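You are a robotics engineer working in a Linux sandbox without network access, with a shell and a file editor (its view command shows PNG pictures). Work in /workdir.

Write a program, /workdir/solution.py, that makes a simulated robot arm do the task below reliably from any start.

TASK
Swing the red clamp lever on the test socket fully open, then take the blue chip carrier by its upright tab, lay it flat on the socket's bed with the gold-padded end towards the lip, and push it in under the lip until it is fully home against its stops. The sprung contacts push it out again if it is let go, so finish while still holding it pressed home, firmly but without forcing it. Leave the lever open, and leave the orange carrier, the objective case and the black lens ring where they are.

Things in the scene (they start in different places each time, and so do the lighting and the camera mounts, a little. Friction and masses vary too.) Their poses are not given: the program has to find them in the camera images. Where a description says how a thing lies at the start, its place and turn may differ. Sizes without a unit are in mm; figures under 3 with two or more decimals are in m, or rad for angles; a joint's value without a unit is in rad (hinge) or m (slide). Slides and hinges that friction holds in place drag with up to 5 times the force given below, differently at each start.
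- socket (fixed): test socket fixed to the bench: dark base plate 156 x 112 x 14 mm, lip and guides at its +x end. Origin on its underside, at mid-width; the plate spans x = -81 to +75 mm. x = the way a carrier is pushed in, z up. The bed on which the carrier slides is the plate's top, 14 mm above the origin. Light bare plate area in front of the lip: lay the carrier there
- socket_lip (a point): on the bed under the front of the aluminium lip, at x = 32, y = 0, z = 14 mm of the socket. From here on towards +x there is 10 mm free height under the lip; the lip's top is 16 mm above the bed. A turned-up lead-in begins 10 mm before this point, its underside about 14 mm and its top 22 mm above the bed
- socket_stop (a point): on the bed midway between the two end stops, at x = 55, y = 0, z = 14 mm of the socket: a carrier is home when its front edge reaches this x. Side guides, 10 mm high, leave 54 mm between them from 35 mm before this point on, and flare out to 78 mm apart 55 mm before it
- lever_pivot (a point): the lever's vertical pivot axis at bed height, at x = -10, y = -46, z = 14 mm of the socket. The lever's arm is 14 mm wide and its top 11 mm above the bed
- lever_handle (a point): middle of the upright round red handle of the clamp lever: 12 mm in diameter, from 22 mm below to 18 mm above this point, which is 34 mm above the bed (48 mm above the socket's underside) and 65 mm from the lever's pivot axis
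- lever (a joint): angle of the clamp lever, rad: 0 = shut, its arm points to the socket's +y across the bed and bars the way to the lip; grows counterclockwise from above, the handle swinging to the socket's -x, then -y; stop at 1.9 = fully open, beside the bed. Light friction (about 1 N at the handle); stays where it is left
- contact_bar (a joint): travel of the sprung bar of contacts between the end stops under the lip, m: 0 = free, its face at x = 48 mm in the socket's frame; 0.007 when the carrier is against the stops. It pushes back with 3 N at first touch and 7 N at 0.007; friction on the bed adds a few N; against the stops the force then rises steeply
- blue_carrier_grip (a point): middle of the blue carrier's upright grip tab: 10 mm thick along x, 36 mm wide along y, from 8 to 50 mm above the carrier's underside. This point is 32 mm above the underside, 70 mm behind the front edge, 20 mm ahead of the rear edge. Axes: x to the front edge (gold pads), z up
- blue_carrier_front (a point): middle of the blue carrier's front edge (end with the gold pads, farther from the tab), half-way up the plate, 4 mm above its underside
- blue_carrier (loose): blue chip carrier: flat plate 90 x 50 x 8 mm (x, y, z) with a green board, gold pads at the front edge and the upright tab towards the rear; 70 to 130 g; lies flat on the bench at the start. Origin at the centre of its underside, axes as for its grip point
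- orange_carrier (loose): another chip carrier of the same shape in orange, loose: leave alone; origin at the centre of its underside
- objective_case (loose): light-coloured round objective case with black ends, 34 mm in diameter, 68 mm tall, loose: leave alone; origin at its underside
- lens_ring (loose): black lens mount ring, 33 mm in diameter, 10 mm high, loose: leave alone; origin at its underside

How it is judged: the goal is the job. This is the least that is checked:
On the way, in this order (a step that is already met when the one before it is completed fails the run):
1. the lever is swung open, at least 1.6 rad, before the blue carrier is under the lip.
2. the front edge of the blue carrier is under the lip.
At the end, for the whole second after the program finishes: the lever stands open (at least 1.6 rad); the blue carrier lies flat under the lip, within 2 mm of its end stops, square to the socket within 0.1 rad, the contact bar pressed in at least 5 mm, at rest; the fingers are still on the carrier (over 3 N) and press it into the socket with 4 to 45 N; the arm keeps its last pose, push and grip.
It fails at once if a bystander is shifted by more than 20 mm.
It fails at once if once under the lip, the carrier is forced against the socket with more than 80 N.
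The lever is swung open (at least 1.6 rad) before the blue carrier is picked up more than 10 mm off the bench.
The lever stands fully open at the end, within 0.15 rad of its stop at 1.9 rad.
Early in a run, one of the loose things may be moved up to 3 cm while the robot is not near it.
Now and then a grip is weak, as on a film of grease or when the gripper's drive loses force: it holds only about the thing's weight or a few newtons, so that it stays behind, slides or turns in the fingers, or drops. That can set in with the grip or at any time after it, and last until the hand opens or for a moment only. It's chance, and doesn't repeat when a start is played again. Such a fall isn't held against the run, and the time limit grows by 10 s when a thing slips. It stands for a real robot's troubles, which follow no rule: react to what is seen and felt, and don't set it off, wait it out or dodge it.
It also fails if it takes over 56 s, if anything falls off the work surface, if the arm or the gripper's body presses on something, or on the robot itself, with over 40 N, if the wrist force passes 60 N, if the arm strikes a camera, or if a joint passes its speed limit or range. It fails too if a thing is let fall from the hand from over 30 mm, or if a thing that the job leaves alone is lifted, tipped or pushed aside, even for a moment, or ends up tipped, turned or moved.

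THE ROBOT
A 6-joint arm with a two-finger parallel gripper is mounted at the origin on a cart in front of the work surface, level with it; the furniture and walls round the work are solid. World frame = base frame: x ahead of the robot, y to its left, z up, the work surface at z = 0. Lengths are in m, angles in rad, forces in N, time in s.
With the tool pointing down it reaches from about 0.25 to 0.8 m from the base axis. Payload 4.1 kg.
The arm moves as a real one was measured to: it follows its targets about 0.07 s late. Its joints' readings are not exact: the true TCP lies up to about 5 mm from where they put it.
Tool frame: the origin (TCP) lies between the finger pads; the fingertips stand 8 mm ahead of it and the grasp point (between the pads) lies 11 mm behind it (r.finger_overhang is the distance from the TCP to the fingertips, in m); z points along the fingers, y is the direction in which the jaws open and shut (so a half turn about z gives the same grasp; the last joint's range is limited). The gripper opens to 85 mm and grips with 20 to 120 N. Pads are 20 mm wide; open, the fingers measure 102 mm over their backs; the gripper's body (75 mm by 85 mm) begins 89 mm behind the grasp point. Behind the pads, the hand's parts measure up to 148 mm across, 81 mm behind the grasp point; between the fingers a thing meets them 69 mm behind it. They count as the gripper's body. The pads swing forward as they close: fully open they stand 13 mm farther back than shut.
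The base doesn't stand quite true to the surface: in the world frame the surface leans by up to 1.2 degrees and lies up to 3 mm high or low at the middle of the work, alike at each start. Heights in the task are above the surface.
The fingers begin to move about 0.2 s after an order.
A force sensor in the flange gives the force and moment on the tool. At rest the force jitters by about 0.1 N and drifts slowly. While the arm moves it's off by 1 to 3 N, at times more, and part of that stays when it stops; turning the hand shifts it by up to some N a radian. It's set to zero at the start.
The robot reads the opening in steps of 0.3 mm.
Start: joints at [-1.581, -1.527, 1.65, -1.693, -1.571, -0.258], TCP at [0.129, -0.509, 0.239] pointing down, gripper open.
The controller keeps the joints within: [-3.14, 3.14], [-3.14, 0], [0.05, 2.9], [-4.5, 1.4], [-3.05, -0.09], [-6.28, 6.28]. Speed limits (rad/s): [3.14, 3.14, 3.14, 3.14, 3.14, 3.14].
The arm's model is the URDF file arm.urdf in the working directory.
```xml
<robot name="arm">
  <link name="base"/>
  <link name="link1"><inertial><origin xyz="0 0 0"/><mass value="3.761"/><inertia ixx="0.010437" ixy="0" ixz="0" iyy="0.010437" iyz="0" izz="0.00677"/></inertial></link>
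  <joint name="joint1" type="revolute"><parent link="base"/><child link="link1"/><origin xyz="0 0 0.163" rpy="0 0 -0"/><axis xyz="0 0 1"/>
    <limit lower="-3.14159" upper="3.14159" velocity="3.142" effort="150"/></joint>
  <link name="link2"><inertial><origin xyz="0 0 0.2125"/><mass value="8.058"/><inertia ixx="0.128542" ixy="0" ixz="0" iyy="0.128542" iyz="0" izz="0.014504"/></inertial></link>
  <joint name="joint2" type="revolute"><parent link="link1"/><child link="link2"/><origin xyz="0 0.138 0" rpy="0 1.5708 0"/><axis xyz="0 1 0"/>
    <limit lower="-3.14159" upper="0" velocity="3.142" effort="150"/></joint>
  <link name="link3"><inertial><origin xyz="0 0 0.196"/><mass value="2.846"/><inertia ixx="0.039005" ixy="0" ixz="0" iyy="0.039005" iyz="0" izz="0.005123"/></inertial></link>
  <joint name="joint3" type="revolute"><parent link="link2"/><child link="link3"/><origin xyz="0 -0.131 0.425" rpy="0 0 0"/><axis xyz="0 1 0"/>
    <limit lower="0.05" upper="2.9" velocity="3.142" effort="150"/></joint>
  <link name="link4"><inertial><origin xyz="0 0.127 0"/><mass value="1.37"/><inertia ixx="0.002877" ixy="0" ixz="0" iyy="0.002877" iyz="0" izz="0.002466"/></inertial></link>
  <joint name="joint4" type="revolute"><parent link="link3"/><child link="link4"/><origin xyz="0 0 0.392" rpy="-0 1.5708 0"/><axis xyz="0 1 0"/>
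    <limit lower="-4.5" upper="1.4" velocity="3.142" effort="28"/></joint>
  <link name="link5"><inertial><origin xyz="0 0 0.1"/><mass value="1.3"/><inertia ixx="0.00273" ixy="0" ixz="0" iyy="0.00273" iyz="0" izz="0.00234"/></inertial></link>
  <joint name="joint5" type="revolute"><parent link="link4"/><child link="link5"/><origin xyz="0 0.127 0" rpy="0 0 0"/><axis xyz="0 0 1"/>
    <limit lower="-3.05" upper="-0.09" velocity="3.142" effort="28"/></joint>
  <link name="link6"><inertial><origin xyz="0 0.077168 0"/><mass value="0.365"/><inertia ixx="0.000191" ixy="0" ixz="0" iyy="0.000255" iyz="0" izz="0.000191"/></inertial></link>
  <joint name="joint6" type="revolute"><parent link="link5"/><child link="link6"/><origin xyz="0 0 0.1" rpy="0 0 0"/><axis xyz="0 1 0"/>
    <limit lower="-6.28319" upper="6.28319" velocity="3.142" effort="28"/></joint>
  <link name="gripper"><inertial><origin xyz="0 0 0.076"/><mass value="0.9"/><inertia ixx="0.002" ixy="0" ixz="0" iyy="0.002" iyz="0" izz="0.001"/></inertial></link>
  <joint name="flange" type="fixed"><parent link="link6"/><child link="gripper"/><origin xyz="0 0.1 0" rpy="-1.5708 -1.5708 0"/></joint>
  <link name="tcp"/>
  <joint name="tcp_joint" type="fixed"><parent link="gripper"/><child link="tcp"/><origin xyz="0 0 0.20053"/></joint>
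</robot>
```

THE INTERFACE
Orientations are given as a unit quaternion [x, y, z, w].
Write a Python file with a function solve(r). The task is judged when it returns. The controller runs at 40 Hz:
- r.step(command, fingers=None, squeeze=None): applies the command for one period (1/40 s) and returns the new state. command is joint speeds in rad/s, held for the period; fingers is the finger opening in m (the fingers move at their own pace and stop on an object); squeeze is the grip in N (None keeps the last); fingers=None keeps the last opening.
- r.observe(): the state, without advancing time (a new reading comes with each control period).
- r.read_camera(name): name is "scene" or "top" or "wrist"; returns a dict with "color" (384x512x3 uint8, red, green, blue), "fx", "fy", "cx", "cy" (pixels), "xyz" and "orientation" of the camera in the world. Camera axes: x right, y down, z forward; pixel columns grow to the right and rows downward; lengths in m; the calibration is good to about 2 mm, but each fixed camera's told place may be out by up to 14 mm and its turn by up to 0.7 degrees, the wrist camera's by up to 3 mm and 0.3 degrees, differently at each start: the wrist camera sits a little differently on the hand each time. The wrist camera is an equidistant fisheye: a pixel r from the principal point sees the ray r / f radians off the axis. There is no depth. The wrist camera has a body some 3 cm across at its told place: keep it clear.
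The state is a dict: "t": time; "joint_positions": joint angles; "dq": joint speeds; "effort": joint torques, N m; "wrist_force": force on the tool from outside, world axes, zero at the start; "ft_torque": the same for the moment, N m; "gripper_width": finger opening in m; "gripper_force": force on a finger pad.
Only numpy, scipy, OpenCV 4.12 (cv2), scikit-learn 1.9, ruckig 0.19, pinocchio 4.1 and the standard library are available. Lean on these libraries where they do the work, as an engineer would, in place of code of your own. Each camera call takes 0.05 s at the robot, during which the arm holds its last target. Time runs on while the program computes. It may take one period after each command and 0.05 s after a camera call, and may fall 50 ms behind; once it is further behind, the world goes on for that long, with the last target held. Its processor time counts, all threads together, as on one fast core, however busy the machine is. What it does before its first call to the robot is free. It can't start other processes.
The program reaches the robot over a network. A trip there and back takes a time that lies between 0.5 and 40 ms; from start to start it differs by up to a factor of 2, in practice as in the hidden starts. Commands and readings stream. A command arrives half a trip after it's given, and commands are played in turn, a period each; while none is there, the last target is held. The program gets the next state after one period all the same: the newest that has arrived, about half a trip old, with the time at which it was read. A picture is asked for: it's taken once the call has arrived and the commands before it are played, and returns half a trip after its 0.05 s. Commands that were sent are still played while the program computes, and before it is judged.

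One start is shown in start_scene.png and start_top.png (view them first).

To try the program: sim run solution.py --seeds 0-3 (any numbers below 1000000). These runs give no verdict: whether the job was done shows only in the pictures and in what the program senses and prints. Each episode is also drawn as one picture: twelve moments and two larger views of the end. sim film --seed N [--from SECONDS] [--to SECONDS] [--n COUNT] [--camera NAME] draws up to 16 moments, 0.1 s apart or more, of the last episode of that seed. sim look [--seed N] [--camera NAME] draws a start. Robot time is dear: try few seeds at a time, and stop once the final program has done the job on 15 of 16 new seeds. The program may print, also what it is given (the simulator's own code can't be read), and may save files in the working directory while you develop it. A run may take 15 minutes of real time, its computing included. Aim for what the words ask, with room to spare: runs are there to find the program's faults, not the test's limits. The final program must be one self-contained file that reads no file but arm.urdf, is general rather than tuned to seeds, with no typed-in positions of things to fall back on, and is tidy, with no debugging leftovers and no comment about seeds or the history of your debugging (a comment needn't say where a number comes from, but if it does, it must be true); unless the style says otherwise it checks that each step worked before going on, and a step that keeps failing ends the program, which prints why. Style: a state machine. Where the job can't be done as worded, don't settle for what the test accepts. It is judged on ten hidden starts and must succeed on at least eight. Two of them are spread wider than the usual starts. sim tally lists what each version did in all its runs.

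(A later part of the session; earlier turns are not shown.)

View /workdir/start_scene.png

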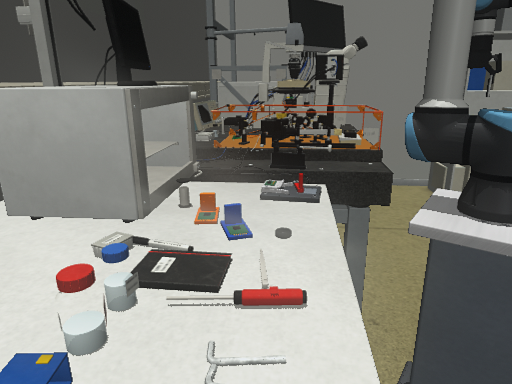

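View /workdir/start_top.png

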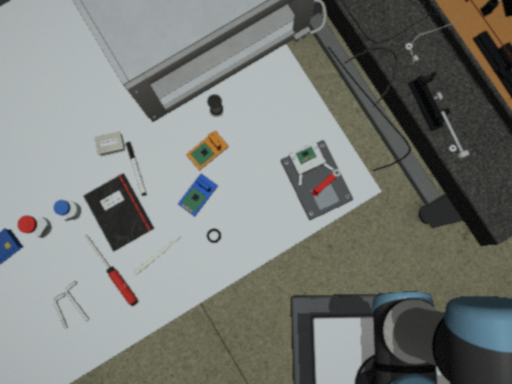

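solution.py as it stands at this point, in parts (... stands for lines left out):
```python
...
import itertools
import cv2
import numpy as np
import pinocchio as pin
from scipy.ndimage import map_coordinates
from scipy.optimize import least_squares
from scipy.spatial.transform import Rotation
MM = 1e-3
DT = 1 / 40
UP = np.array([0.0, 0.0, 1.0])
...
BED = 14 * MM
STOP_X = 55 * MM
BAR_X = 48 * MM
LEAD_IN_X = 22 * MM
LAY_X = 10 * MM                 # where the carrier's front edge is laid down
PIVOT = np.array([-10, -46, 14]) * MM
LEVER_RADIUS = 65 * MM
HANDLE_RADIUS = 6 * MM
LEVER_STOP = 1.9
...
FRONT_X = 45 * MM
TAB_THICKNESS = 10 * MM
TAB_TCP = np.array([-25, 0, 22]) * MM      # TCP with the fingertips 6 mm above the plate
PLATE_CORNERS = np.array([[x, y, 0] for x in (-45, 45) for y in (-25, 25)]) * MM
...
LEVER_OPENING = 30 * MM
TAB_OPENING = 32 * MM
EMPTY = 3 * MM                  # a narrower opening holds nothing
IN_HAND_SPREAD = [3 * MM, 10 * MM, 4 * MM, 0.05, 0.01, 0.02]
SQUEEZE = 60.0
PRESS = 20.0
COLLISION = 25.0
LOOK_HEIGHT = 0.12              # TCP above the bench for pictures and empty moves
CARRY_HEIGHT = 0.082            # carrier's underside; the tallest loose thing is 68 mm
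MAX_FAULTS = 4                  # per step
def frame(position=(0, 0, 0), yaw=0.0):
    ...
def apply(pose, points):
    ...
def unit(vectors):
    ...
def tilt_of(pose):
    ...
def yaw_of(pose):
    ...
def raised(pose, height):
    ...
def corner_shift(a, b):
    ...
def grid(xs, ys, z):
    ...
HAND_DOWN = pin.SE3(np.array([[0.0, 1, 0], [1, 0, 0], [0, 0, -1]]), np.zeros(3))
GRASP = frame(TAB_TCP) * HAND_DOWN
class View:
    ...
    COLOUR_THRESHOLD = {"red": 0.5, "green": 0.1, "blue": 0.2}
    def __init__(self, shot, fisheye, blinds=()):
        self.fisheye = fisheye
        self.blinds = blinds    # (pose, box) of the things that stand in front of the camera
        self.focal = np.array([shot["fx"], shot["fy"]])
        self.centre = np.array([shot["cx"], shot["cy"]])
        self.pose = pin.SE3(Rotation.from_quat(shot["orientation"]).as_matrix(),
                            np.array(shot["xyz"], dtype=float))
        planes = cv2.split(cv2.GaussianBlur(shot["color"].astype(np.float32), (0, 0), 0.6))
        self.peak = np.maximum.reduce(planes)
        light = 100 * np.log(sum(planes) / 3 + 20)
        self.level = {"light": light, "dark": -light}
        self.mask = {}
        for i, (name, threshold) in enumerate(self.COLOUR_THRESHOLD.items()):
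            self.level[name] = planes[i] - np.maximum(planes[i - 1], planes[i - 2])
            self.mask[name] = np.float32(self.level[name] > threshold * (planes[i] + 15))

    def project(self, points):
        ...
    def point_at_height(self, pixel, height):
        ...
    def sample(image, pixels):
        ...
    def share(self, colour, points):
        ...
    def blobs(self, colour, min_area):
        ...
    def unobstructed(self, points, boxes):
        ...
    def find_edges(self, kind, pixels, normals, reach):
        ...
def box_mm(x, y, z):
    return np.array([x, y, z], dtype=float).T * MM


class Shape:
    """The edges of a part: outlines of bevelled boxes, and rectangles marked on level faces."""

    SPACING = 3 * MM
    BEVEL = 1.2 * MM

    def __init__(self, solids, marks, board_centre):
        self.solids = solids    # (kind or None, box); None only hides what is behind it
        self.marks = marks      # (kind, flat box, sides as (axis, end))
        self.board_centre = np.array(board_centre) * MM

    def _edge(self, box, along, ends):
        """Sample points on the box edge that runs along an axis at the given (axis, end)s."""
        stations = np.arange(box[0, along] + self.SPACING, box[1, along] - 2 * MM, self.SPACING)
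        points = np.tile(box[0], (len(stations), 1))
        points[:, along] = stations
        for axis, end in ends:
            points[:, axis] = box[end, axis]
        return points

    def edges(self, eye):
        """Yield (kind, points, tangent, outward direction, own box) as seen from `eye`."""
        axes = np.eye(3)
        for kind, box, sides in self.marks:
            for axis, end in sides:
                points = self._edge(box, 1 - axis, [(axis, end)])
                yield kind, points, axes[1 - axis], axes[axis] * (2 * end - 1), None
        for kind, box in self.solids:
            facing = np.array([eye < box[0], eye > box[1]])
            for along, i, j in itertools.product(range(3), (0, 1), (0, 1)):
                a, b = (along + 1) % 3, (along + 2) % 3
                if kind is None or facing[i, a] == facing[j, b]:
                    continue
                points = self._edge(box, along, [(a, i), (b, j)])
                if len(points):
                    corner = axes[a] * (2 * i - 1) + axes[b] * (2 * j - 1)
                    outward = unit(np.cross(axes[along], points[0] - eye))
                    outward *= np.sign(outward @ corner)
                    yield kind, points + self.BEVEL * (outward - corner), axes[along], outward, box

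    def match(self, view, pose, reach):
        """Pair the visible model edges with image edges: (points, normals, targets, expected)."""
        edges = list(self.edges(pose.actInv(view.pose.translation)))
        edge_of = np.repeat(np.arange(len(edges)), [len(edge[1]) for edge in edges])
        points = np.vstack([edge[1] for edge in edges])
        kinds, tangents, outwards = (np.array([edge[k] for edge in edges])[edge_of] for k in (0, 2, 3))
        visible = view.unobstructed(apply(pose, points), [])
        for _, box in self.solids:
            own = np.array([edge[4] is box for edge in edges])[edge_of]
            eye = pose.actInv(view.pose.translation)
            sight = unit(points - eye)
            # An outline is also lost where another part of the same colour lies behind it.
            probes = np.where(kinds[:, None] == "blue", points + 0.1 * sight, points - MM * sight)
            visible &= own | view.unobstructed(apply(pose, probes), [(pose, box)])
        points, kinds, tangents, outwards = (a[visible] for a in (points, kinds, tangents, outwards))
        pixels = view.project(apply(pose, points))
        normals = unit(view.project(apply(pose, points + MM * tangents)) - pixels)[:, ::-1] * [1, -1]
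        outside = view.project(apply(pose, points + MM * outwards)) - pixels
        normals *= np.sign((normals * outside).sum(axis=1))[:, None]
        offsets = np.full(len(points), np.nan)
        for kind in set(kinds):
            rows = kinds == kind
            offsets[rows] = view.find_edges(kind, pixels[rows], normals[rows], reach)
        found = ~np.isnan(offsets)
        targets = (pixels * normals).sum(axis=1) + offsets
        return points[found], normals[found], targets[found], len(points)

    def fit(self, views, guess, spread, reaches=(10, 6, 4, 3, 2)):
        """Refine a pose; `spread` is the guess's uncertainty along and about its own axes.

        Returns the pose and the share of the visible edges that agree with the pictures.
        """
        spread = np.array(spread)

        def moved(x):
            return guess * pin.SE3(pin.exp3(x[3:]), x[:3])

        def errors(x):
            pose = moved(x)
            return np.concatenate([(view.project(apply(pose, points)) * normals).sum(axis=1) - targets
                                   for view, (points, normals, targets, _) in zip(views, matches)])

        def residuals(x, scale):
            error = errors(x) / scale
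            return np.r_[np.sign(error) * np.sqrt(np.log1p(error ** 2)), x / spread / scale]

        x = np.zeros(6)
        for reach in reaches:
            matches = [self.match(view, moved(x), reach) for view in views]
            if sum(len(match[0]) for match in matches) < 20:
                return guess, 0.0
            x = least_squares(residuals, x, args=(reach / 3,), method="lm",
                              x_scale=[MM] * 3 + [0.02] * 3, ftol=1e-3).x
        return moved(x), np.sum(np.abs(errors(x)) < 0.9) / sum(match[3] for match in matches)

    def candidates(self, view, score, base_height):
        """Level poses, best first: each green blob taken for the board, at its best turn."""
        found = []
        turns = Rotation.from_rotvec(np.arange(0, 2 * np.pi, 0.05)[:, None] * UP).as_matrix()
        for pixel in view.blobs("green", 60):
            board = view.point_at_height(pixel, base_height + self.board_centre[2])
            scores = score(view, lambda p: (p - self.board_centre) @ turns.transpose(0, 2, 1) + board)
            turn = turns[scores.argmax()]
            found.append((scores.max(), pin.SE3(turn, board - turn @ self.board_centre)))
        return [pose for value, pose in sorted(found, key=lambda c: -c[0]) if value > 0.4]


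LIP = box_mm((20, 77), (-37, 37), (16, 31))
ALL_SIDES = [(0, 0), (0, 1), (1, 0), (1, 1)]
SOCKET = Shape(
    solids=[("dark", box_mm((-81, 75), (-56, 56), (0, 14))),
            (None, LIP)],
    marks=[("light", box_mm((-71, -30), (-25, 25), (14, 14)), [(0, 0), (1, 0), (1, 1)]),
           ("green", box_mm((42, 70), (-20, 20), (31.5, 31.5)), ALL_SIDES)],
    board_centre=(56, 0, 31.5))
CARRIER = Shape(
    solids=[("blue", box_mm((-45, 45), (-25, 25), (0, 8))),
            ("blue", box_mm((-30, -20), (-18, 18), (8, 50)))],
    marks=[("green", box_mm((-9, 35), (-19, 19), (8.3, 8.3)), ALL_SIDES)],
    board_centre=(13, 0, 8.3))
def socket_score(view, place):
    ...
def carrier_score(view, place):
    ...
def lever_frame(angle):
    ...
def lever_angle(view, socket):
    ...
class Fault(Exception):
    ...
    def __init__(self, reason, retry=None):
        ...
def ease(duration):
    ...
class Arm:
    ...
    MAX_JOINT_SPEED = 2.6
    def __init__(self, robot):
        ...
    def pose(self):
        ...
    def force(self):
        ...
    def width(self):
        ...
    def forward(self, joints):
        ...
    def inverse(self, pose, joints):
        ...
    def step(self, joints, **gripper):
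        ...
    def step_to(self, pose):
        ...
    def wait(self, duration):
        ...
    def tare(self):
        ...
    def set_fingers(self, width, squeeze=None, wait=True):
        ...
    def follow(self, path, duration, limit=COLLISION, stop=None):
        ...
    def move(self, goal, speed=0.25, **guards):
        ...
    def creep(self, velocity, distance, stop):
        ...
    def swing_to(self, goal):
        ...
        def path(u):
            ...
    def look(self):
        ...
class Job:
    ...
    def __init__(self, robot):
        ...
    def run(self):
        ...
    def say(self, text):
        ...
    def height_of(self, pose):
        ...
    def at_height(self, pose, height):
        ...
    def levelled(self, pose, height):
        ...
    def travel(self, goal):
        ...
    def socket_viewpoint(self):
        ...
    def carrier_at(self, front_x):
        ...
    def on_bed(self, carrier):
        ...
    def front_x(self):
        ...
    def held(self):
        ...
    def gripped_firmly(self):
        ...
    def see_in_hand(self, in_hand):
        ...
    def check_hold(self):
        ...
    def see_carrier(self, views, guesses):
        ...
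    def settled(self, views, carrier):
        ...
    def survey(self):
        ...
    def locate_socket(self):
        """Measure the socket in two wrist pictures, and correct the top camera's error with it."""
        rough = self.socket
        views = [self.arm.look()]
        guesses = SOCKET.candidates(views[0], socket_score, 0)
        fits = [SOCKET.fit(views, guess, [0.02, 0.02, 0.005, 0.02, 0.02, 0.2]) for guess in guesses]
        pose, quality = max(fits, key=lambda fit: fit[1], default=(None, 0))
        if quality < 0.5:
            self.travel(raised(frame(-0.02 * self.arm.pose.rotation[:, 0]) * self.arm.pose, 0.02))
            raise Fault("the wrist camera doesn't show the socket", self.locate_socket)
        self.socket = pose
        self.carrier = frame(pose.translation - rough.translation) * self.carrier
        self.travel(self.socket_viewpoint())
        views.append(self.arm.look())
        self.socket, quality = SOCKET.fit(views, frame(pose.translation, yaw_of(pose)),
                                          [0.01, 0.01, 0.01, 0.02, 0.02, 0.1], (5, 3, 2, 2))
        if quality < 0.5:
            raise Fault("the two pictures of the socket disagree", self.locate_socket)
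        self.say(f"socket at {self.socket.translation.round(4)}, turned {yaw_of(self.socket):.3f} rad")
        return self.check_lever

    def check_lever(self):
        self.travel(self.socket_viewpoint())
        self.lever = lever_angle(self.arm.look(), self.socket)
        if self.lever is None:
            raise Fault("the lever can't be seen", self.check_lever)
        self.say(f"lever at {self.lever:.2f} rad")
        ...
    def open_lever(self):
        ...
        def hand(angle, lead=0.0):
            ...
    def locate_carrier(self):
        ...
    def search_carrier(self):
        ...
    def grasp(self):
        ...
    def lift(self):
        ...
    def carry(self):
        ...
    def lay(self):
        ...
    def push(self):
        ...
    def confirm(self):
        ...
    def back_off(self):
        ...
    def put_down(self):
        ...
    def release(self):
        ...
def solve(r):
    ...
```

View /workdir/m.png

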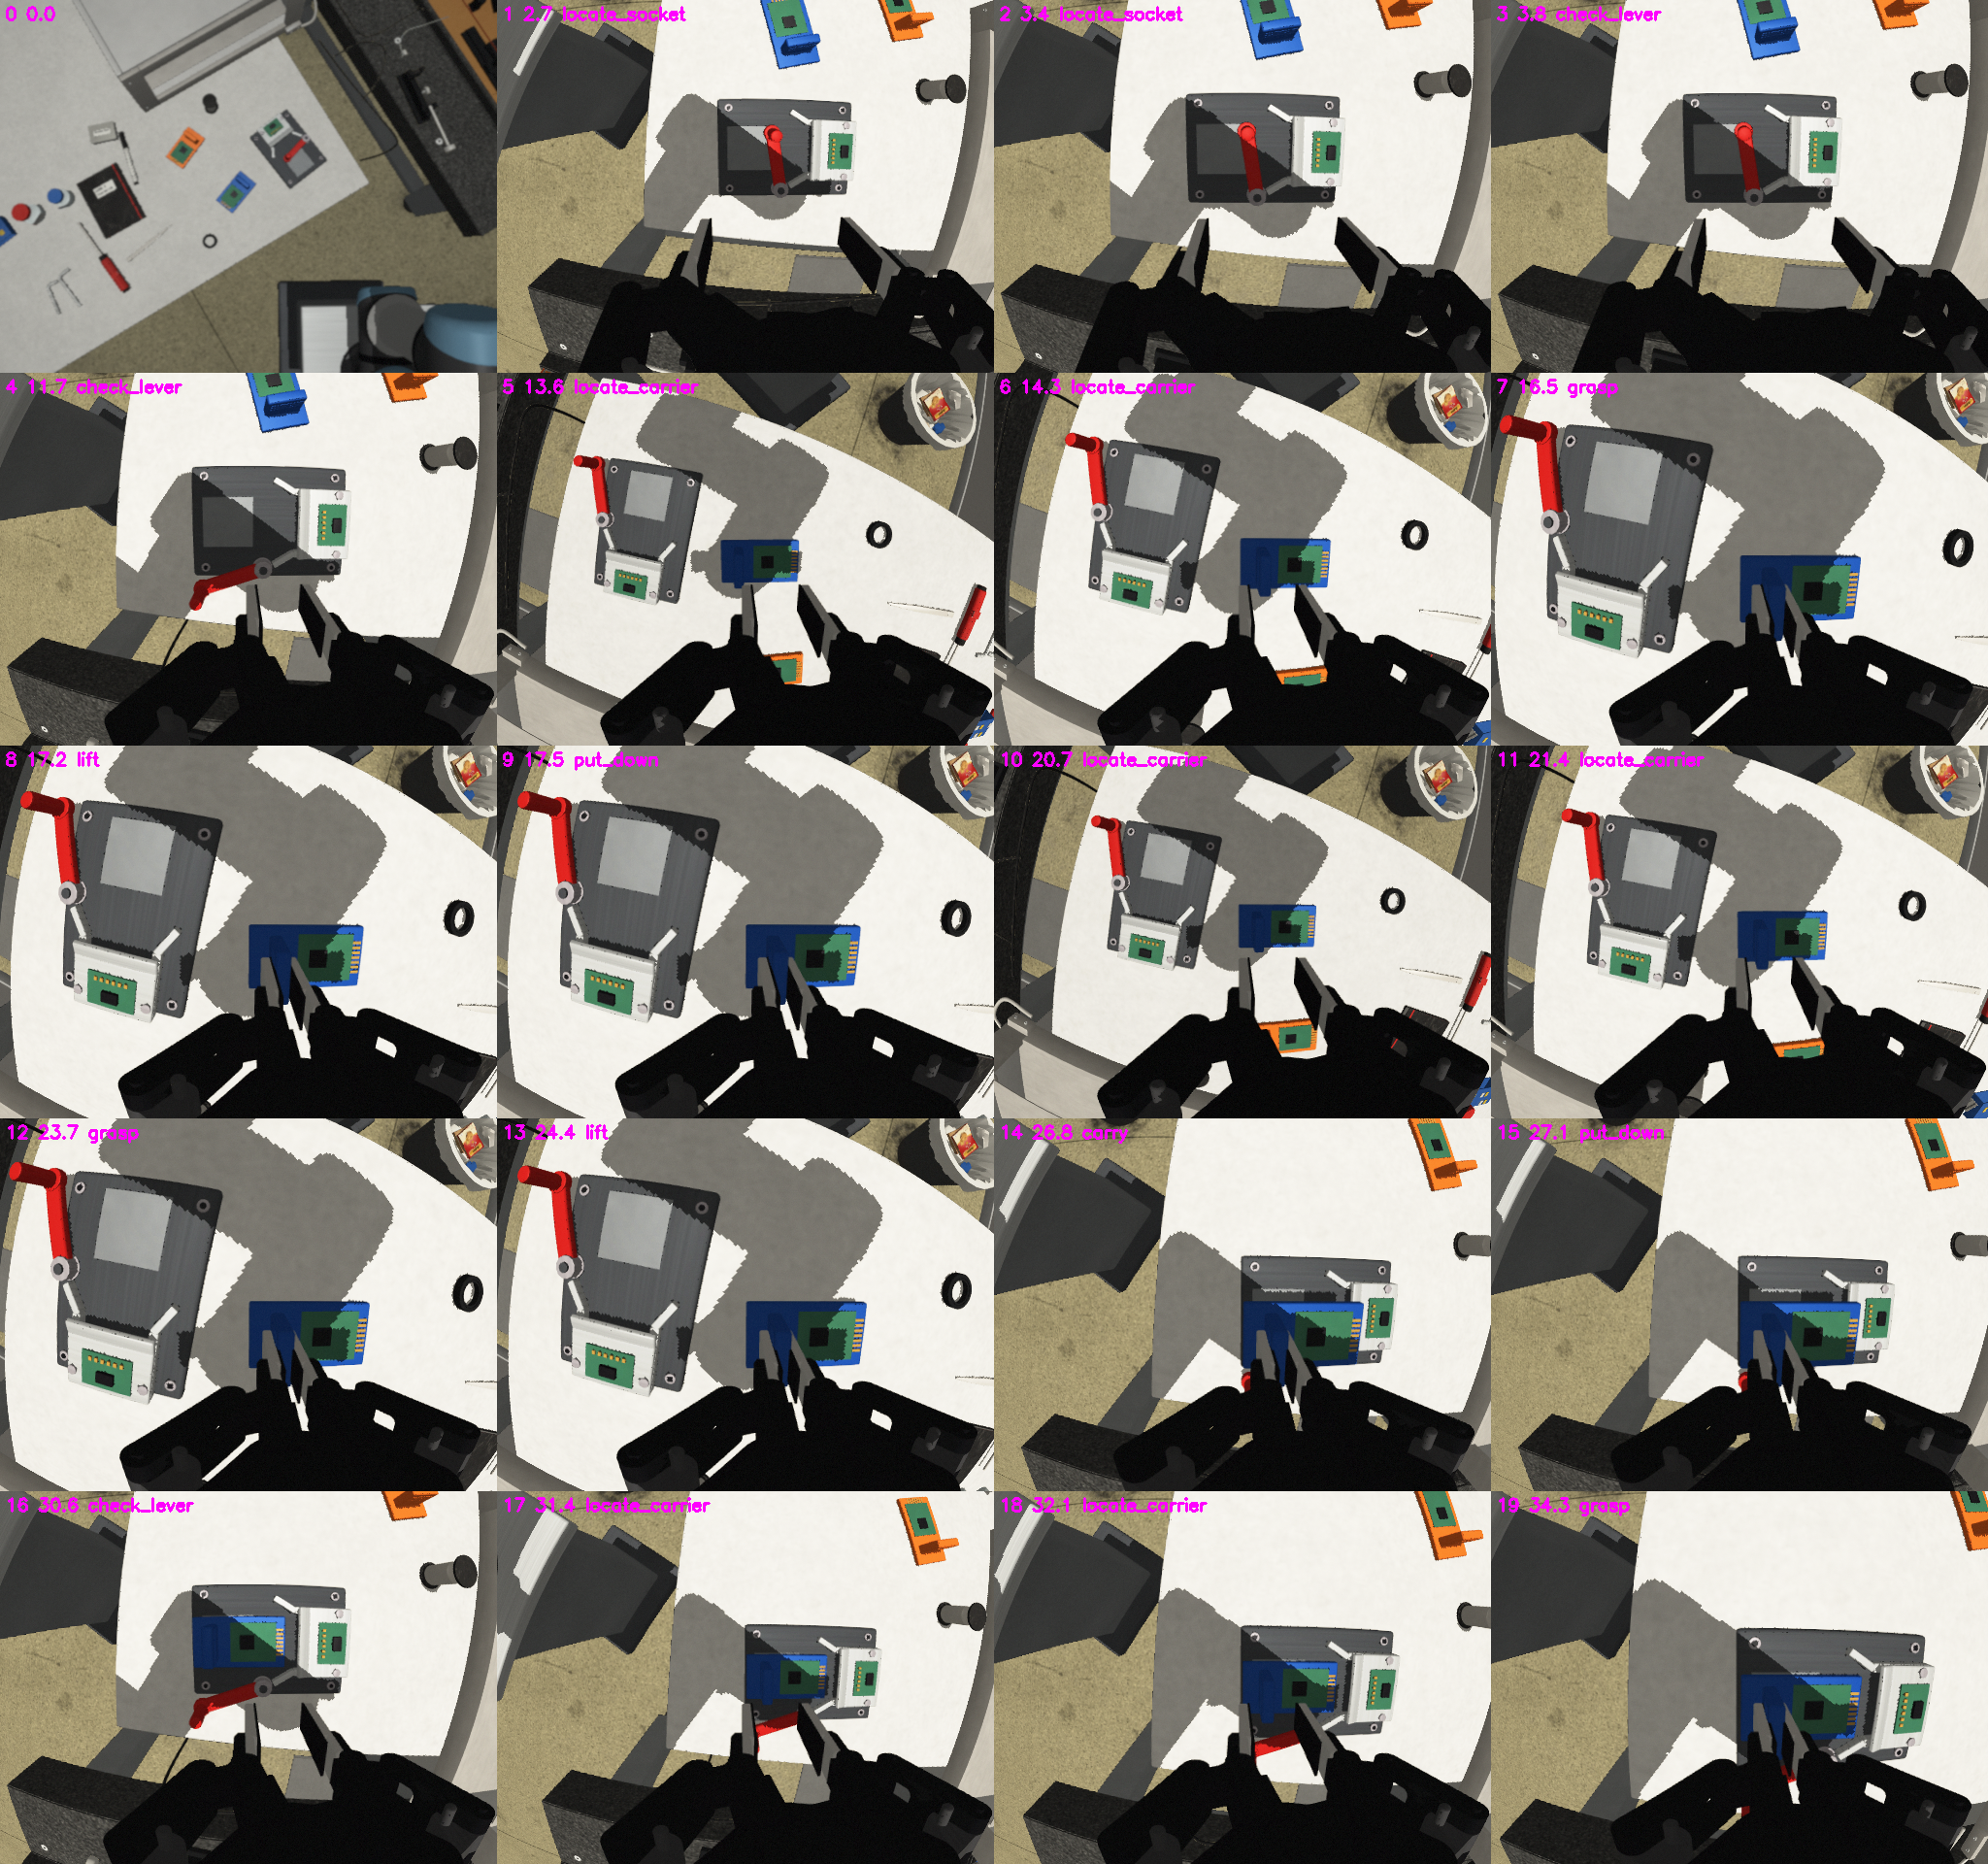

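```bash
cd /workdir; cat > ba.py <<'E'
from solution import *
import pickle,glob
np.set_printoptions(precision=4,suppress=True,linewidth=200)
obs=[];runs=[];cars=[]
def mk(c,s):
    v=View(c,True);m=pin.buildModelFromUrdf('arm.urdf');d=m.createData();pin.framesForwardKinematics(m,d,s['joint_positions']);T=d.oMf[m.getFrameId('tcp')].copy()
    half=s['gripper_width']*500
    v.blinds=[(T,b) for b in [box_mm((-14,14),y,(-45,11)) for y in((half-3,half+11),(-half-11,3-half))]+[box_mm((-24,24),(-80,80),(-200,-45))]];return v
for f in sorted(glob.glob('d/r_*.pkl')):
    log,shots,S,H=pickle.load(open(f,'rb'));S=pin.SE3(S);ri=len(runs);runs.append(S);prev='';last=None
    for k,(n,s,c,st) in enumerate(shots[1:],1):
        v=mk(c,s)
        if k<=7:
            p,q=SOCKET.fit([v],S,[.01,.01,.01,.02,.02,.05]);mm=SOCKET.match(v,p,2)
            if q>.6: obs.append(('s',ri,0,v,mm))
        if st=='locate_carrier' or st=='grasp':
            g=CARRIER.candidates(v,carrier_score,0) if st!='grasp' else [last]
            if not g: continue
            p,q=CARRIER.fit([v],g[0],[.01,.01,.01,.05,.05,.2]);last=p
            if q<.7: continue
            if st!=prev: cars.append(p)
            obs.append(('c',ri,len(cars)-1,v,CARRIER.match(v,p,2)))
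        prev=st
names=['s_bias','patch_x','patch_y','sb_x0','sb_x1','sb_y','sb_z','c_bias','cb_x0','cb_x1','cb_y','cb_z','c_near','c_tabbias','f']
def adj(kind,P,N,m):
    P=P.copy();Q=P/MM;b=np.zeros(len(P));m=dict(zip(names,m));eq=lambda a,b:abs(a-b)<1e-6
    if kind=='s':
        pa=eq(Q[:,2],14)&(abs(Q[:,1])<25.01)&(Q[:,0]>-71.01)&(Q[:,0]<-20);bo=Q[:,2]>30;pl=~pa&~bo
        P[:,0]+=MM*(pa*eq(Q[:,0],-71)*m['patch_x']+bo*eq(Q[:,0],42)*m['sb_x0']+bo*eq(Q[:,0],70)*m['sb_x1'])
        P[:,1]+=MM*np.sign(Q[:,1])*(pa*eq(abs(Q[:,1]),25)*m['patch_y']+bo*eq(abs(Q[:,1]),20)*m['sb_y']);P[:,2]+=MM*bo*m['sb_z'];b=pl*m['s_bias']
    else:
        bo=eq(Q[:,2],8.3);tab=Q[:,2]>8.5;pl=~bo&~tab
        P[:,0]+=MM*bo*(eq(Q[:,0],-9)*m['cb_x0']+eq(Q[:,0],35)*m['cb_x1']);P[:,1]+=MM*np.sign(Q[:,1])*bo*eq(abs(Q[:,1]),19)*m['cb_y'];P[:,2]+=MM*(bo*m['cb_z']+(pl&(Q[:,2]<4))*m['c_near'])
        b=pl*m['c_bias']+tab*m['c_tabbias']
    return P,b
nm=len(names);nr=len(runs);nc=len(cars)
import copy
def res(x,det=False):
    m=x[:nm];tilt=x[nm:nm+2];R=x[nm+2:nm+2+12*nr].reshape(nr,12);C=x[nm+2+12*nr:].reshape(nc,4);out=[]
    for kind,ri,ci,v,(P,N,T,_) in obs:
        r=R[ri];d=r[6:10] if kind=='s' else C[ci];b0=runs[ri] if kind=='s' else cars[ci]
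        pose=pin.SE3(pin.exp3(np.r_[tilt+r[10:12],0]*.01)@pin.exp3(UP*(yaw_of(b0)+d[3]*.01)),b0.translation+d[:3]*MM)
        w=copy.copy(v);w.pose=v.pose*pin.SE3(pin.exp3(r[3:6]*.01),r[:3]*MM);w.focal=v.focal*(1+m[-1]*.01)
        P2,b=adj(kind,P,N,m);e=(w.project(apply(pose,P2))*N).sum(1)+b-T;out.append(e)
    if det: return out
    e=np.concatenate(out);e=np.sign(e)*np.sqrt(np.log1p((e/.4)**2))*.3
    return np.r_[e,(R[:,:3]/2).ravel(),(R[:,3:6]/.3).ravel(),(R[:,10:]/.2).ravel(),m/5]
x=least_squares(res,np.zeros(nm+2+12*nr+4*nc),method='lm',ftol=1e-4).x
print(dict(zip(names,x[:nm].round(2).tolist())),'tilt rotvec',x[nm:nm+2]*.01);print(x[nm+2:nm+2+12*nr].reshape(nr,12));print(len(obs),np.median(abs(np.concatenate(res(x,True)))))
E
time python ba.py
```

```text
{'s_bias': -0.18, 'patch_x': 0.66, 'patch_y': 0.36, 'sb_x0': -0.07, 'sb_x1': 0.36, 'sb_y': 0.25, 'sb_z': 0.74, 'c_bias': 0.18, 'cb_x0': 0.77, 'cb_x1': 1.16, 'cb_y': 0.21, 'cb_z': 0.38, 'c_near': 4.83, 'c_tabbias': -0.29, 'f': -0.34} tilt rotvec [0.017  0.0121]
[[ 0.2677  1.5197  0.5131  0.1753 -0.0621  0.1025  0.2631 -0.8999  0.7043  0.0314 -0.0128 -0.0045]
 [ 0.7911 -1.1597  1.3759  0.477  -0.111   0.2822 -1.1926  2.0317 -0.5476 -0.2134  0.0207  0.0425]
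 [ 0.7664 -1.2841 -0.2852  0.4113 -0.0743  0.0695 -1.0063  2.7283  0.5931 -0.0265 -0.1224 -0.0919]
 [ 3.4937 -1.6705 -0.6369  0.5472  0.1103  0.4612 -0.275   5.1007  1.1533 -0.2628  0.0052 -0.007 ]
 [ 1.9233 -0.0693  0.2285  0.531  -0.1689  0.5131  0.3707  2.0277  0.7238 -0.5315  0.0388  0.0311]
 [ 1.0778 -0.4727  0.0528  0.5646  0.1401  0.3565 -0.3078  2.645   1.0793 -0.269   0.0705  0.0298]]
118 0.18042985692864022

real	1m7.628s
user	1m7.596s
sys	0m1.211s
```

```bash
cd /workdir; python - <<'E'
import pickle,cv2,numpy as np
I=[]
for k,i in (('304872',7),('277974',7),('300703',7),('304872',14)):
    log,shots,S,H=pickle.load(open(f'd/r_{k}.pkl','rb'));I.append(cv2.resize(shots[i][2]['color'][170:270,245:405,::-1],None,fx=6,fy=6,interpolation=cv2.INTER_NEAREST))
    print(shots[i][2]['color'][180:198,330].tolist())
cv2.imwrite('m.png',np.vstack([np.hstack(I[:2]),np.hstack(I[2:])]))
E
```

View /workdir/m.png

```text
[[122, 118, 113], [119, 116, 109], [123, 120, 112], [121, 118, 110], [121, 118, 110], [121, 119, 110], [121, 117, 109], [99, 102, 104], [35, 48, 75], [14, 33, 70], [16, 36, 79], [11, 36, 77], [13, 35, 80], [17, 38, 80], [15, 36, 79], [16, 37, 80], [17, 39, 81], [11, 33, 77]]
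[[174, 165, 148], [176, 166, 150], [176, 168, 150], [177, 169, 150], [174, 165, 148], [155, 147, 132], [149, 141, 126], [146, 140, 124], [66, 69, 78], [11, 25, 51], [13, 33, 74], [18, 44, 95], [16, 50, 105], [22, 50, 109], [21, 50, 109], [21, 50, 107], [18, 49, 106], [22, 52, 108]]
[[182, 175, 166], [180, 175, 165], [181, 175, 167], [180, 175, 166], [181, 176, 167], [178, 173, 163], [181, 176, 168], [112, 116, 122], [44, 55, 78], [33, 52, 93], [36, 66, 124], [34, 66, 134], [38, 71, 139], [35, 69, 137], [39, 70, 138], [39, 71, 137], [35, 68, 136], [35, 66, 125]]
[[32, 33, 33], [35, 35, 34], [34, 35, 36], [36, 37, 37], [32, 33, 33], [37, 37, 37], [36, 37, 37], [35, 35, 36], [23, 34, 60], [15, 37, 77], [25, 63, 137], [36, 88, 179], [43, 101, 200], [43, 101, 200], [43, 101, 201], [44, 101, 201], [43, 100, 200], [41, 99, 199]]
```

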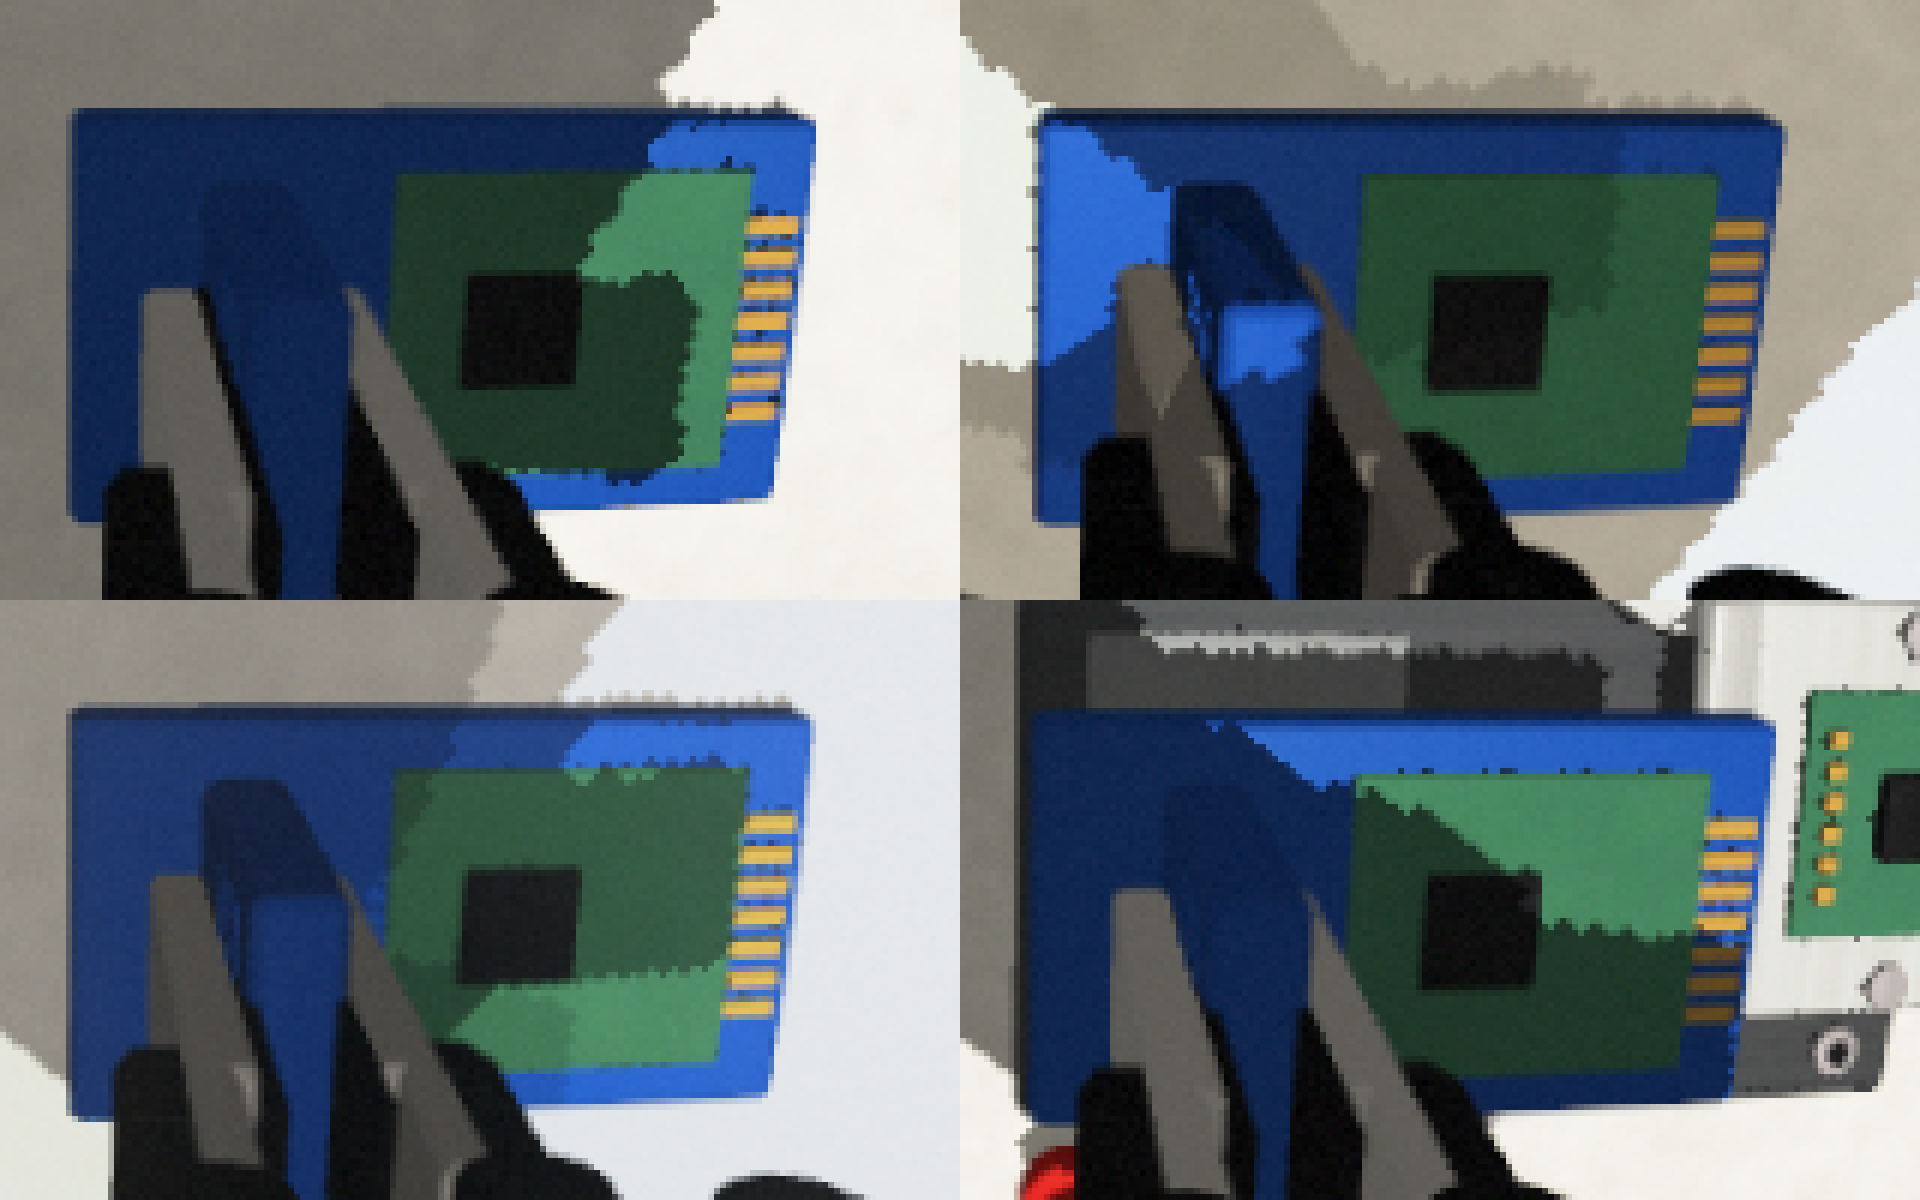

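```bash
cd /workdir; python - <<'E'
s=open('solution.py').read()
s=s.replace('''            self.level[name] = planes[i] - np.maximum(planes[i - 1], planes[i - 2])
            self.mask[name] = np.float32(self.level[name] > threshold * (planes[i] + 15))
''','''            purity = (planes[i] - np.maximum(planes[i - 1], planes[i - 2])) / (self.peak + 15)
            self.level[name] = 100 * purity
            self.mask[name] = np.float32(purity > threshold)
''')
s=s.replace('''planes = cv2.split(cv2.GaussianBlur(shot["color"].astype(np.float32), (0, 0), 0.6))''','''planes = cv2.split(shot["color"].astype(np.float32))''')
s=s.replace('''            self.level[name] = 100 * purity
            self.mask[name] = np.float32(purity > threshold)
''','''            self.level[name] = cv2.GaussianBlur(100 * purity, (0, 0), 0.7)
            self.mask[name] = np.float32(self.level[name] > 100 * threshold)
''').replace("light = 100 * np.log(sum(planes) / 3 + 20)","light = cv2.GaussianBlur(100 * np.log(sum(planes) / 3 + 20), (0, 0), 0.7)")
s=s.replace("(-9, 35), (-19, 19), (8.3, 8.3)","(-8, 36), (-19, 19), (8.3, 8.3)").replace("board_centre=(13,","board_centre=(14,")
open('solution.py','w').write(s)
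s=open('ba.py').read().replace("eq(Q[:,0],-9)","eq(Q[:,0],-8)").replace("eq(Q[:,0],35)","eq(Q[:,0],36)");open('ba.py','w').write(s)
E
python ba.py
cat > t2.py <<'E'
exec(open('ba.py').read().split('for f in')[0])
n0=np.array([.013,-.016,1])
for f in sorted(glob.glob('d/r_*.pkl')):
    log,shots,S,H=pickle.load(open(f,'rb'));S=pin.SE3(S);print(f)
    V=[mk(c,s) for n,s,c,st in shots[1:5]]
    for vs in (V[:2],V[3:],V):
        p,q=SOCKET.fit(vs,frame(S.translation,yaw_of(S)),[.01,.01,.01,.02,.02,.1],(5,3,2,2));print('  S',p.rotation[:2,2],p.translation,round(q,2))
    for n,s,c,st in shots[5:14]:
        if st in('check_lever',):continue
        v=mk(c,s)
        g=CARRIER.candidates(v,carrier_score,0) if st=='locate_carrier' else [v.blinds[0][0]*GRASP.inverse()]
        p,q=CARRIER.fit([v],g[0],[.02,.02,.02,.2,.2,.3]);print('   ',st,(p.rotation.T@n0)[:2].round(3),(S.actInv(p.translation)*1e3).round(1),round(q,2))
E
python t2.py
```

```text
{'s_bias': -0.08, 'patch_x': 0.68, 'patch_y': 0.32, 'sb_x0': -0.05, 'sb_x1': 0.15, 'sb_y': 0.09, 'sb_z': 0.66, 'c_bias': 0.11, 'cb_x0': -0.09, 'cb_x1': -0.0, 'cb_y': 0.01, 'cb_z': 0.23, 'c_near': 1.87, 'c_tabbias': -0.19, 'f': -0.25} tilt rotvec [0.0166 0.0127]
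[[ 0.3476  1.6303  0.5869  0.2569 -0.0775  0.1302  0.2504 -0.7774  0.6263 -0.0544 -0.0104  0.0266]
 [ 0.9441 -1.0812  1.3084  0.532  -0.1549  0.2769 -1.2488  2.1047 -0.5883 -0.2253  0.0265  0.02  ]
 [ 0.8218 -1.1789 -0.2831  0.4795 -0.0775  0.0718 -1.013   2.7947  0.3633 -0.1251 -0.1008 -0.0755]
 [ 3.4786 -1.6999 -0.737   0.548   0.1343  0.4164 -0.2651  5.1771  1.0469 -0.2155 -0.0175 -0.0144]
 [ 1.9602 -0.214   0.2356  0.5153 -0.1932  0.5141  0.3108  2.0614  0.5929 -0.5541  0.0366 -0.0006]
 [ 1.1886 -0.4427  0.0155  0.5866  0.0937  0.3688 -0.3262  2.6564  0.9925 -0.3352  0.0656  0.0438]]
118 0.16966028907859254
d/r_277974.pkl
  S [ 0.0194 -0.0143] [ 0.4651  0.214  -0.0007] 0.98
  S [ 0.016  -0.0131] [ 0.4649  0.2138 -0.001 ] 0.96
  S [ 0.0214 -0.0154] [ 0.465   0.2139 -0.0008] 0.98
    locate_carrier [-0.003 -0.016] [168.5  73.2  -0.1] 0.94
    locate_carrier [ 0.002 -0.003] [168.3  73.3   0.5] 0.95
    grasp [ 0.009 -0.058] [167.8  73.5   1.7] 0.97
    lift [ 0.008 -0.051] [167.4  73.7  13.6] 0.97
    carry [-0.012  0.008] [-36.1   2.   83.1] 0.97
    put_down [-0.013  0.009] [-36.1   2.1  83.1] 0.97
    locate_carrier [ 0.006 -0.011] [-34.3  -0.1  17.2] 0.98
    locate_carrier [-0.    -0.028] [-34.8  -0.1  17.9] 0.98
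d/r_282285.pkl
  S [ 0.0152 -0.0115] [0.6068 0.1837 0.0007] 0.98
  S [ 0.0151 -0.0098] [0.6067 0.1836 0.0004] 0.96
  S [ 0.0177 -0.0104] [0.6068 0.1837 0.0006] 0.98
    locate_carrier [ 0.008 -0.038] [ 16.5 121.1   0.4] 0.99
    locate_carrier [ 0.002 -0.014] [ 15.5 121.   -0.1] 0.99
    grasp [-0.019 -0.067] [ 15.9 123.1   2. ] 1.0
    put_down [-0.042 -0.067] [ 15.2 122.2   5. ] 0.98
    locate_carrier [ 0.007 -0.018] [ 16.5 121.5  -0.3] 0.97
    locate_carrier [ 0.027 -0.01 ] [ 16.2 121.9  -0.9] 0.99
    grasp [-0.001 -0.051] [ 15.3 122.1   1.1] 1.0
    lift [ 0.003 -0.065] [ 15.2 122.4  12.7] 0.98
    carry [-0.017  0.037] [-36.2   2.2  82.4] 0.98
d/r_290624.pkl
  S [ 0.0066 -0.0059] [0.4341 0.2986 0.0028] 0.96
  S [ 0.003  -0.0066] [0.4339 0.2985 0.0026] 0.92
  S [ 0.0045 -0.0059] [0.434  0.2985 0.0027] 0.97
    locate_carrier [0.015 0.031] [159.6 -25.7  -1.2] 0.94
    locate_carrier [ 0.011 -0.014] [159.6 -25.6  -2.4] 0.96
    locate_carrier [-0.007 -0.011] [160.1 -24.9  -1.9] 0.95
    locate_carrier [0.003 0.011] [159.6 -25.   -1.4] 0.95
    locate_carrier [-0.005 -0.017] [160.7 -24.   -2.3] 0.96
    locate_carrier [0.005 0.008] [160.1 -24.2  -1.5] 0.95
    locate_carrier [-0.007 -0.01 ] [161.1 -23.2  -2.1] 0.96
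    locate_carrier [0.005 0.006] [160.5 -23.4  -1.4] 0.95
d/r_296945.pkl
  S [ 0.0167 -0.0029] [ 0.5289  0.1484 -0.0005] 0.94
  S [ 0.0128 -0.0034] [ 0.5286  0.1482 -0.0011] 0.92
  S [ 0.0174 -0.0058] [ 0.5287  0.1483 -0.0006] 0.92
    locate_carrier [-0.008 -0.009] [105.9 164.9   1.3] 0.95
    locate_carrier [-0.004 -0.016] [105.  164.9   1.2] 0.95
    locate_carrier [-0.002 -0.01 ] [107.4 162.9   0.9] 0.93
    locate_carrier [ 0.007 -0.036] [107.  163.1   0.7] 0.93
    locate_carrier [-0.003 -0.008] [108.1 161.    0.7] 0.94
    locate_carrier [ 0.011 -0.025] [107.8 161.    1.1] 0.94
    locate_carrier [-0.007 -0.007] [108.9 159.    0.5] 0.95
    locate_carrier [ 0.005 -0.025] [108.5 159.1   0.7] 0.94
d/r_300703.pkl
  S [ 0.0203 -0.016 ] [ 0.5495  0.1482 -0.0037] 0.98
  S [ 0.0157 -0.0108] [ 0.5493  0.148  -0.0038] 0.97
  S [ 0.02   -0.0142] [ 0.5494  0.1481 -0.0038] 0.97
    locate_carrier [0.004 0.001] [ 22.3 171.2  -0.8] 0.95
    locate_carrier [ 0.019 -0.021] [ 21.6 171.2  -1.1] 0.98
    grasp [-0.008 -0.074] [ 21.2 170.3   1.4] 0.97
    lift [-0.009 -0.064] [ 20.7 170.6  13. ] 0.97
    carry [-0.023  0.013] [-35.8   2.   82.7] 0.98
    put_down [-0.023  0.   ] [-35.8   2.   82.8] 0.98
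    locate_carrier [ 0.008 -0.019] [-33.8  -0.4  16.4] 0.99
    locate_carrier [ 0.007 -0.035] [-34.2  -0.5  16.9] 0.98
d/r_304872.pkl
  S [ 0.0171 -0.0121] [0.5225 0.184  0.0005] 0.98
  S [ 0.0147 -0.0112] [0.5225 0.1839 0.0003] 0.95
  S [ 0.0173 -0.0141] [0.5225 0.184  0.0004] 0.98
    locate_carrier [-0.008 -0.009] [  8.5 142.8   0.5] 0.94
    locate_carrier [0.006 0.002] [  7.5 142.6   0.5] 0.95
    grasp [-0.007 -0.052] [  7.3 142.2   1.8] 0.97
    lift [-0.004 -0.064] [  7.2 142.4   1.9] 1.0
    put_down [-0.006 -0.065] [  7.2 142.4   2. ] 1.0
    locate_carrier [-0.013 -0.012] [  8.4 141.8   0.3] 0.93
    locate_carrier [ 0.003 -0.021] [  7.8 142.1  -0.1] 0.95
    grasp [-0.015 -0.053] [  7.5 141.2   1.9] 0.97
    lift [-0.014 -0.049] [  7.2 141.5  13.6] 0.97
```

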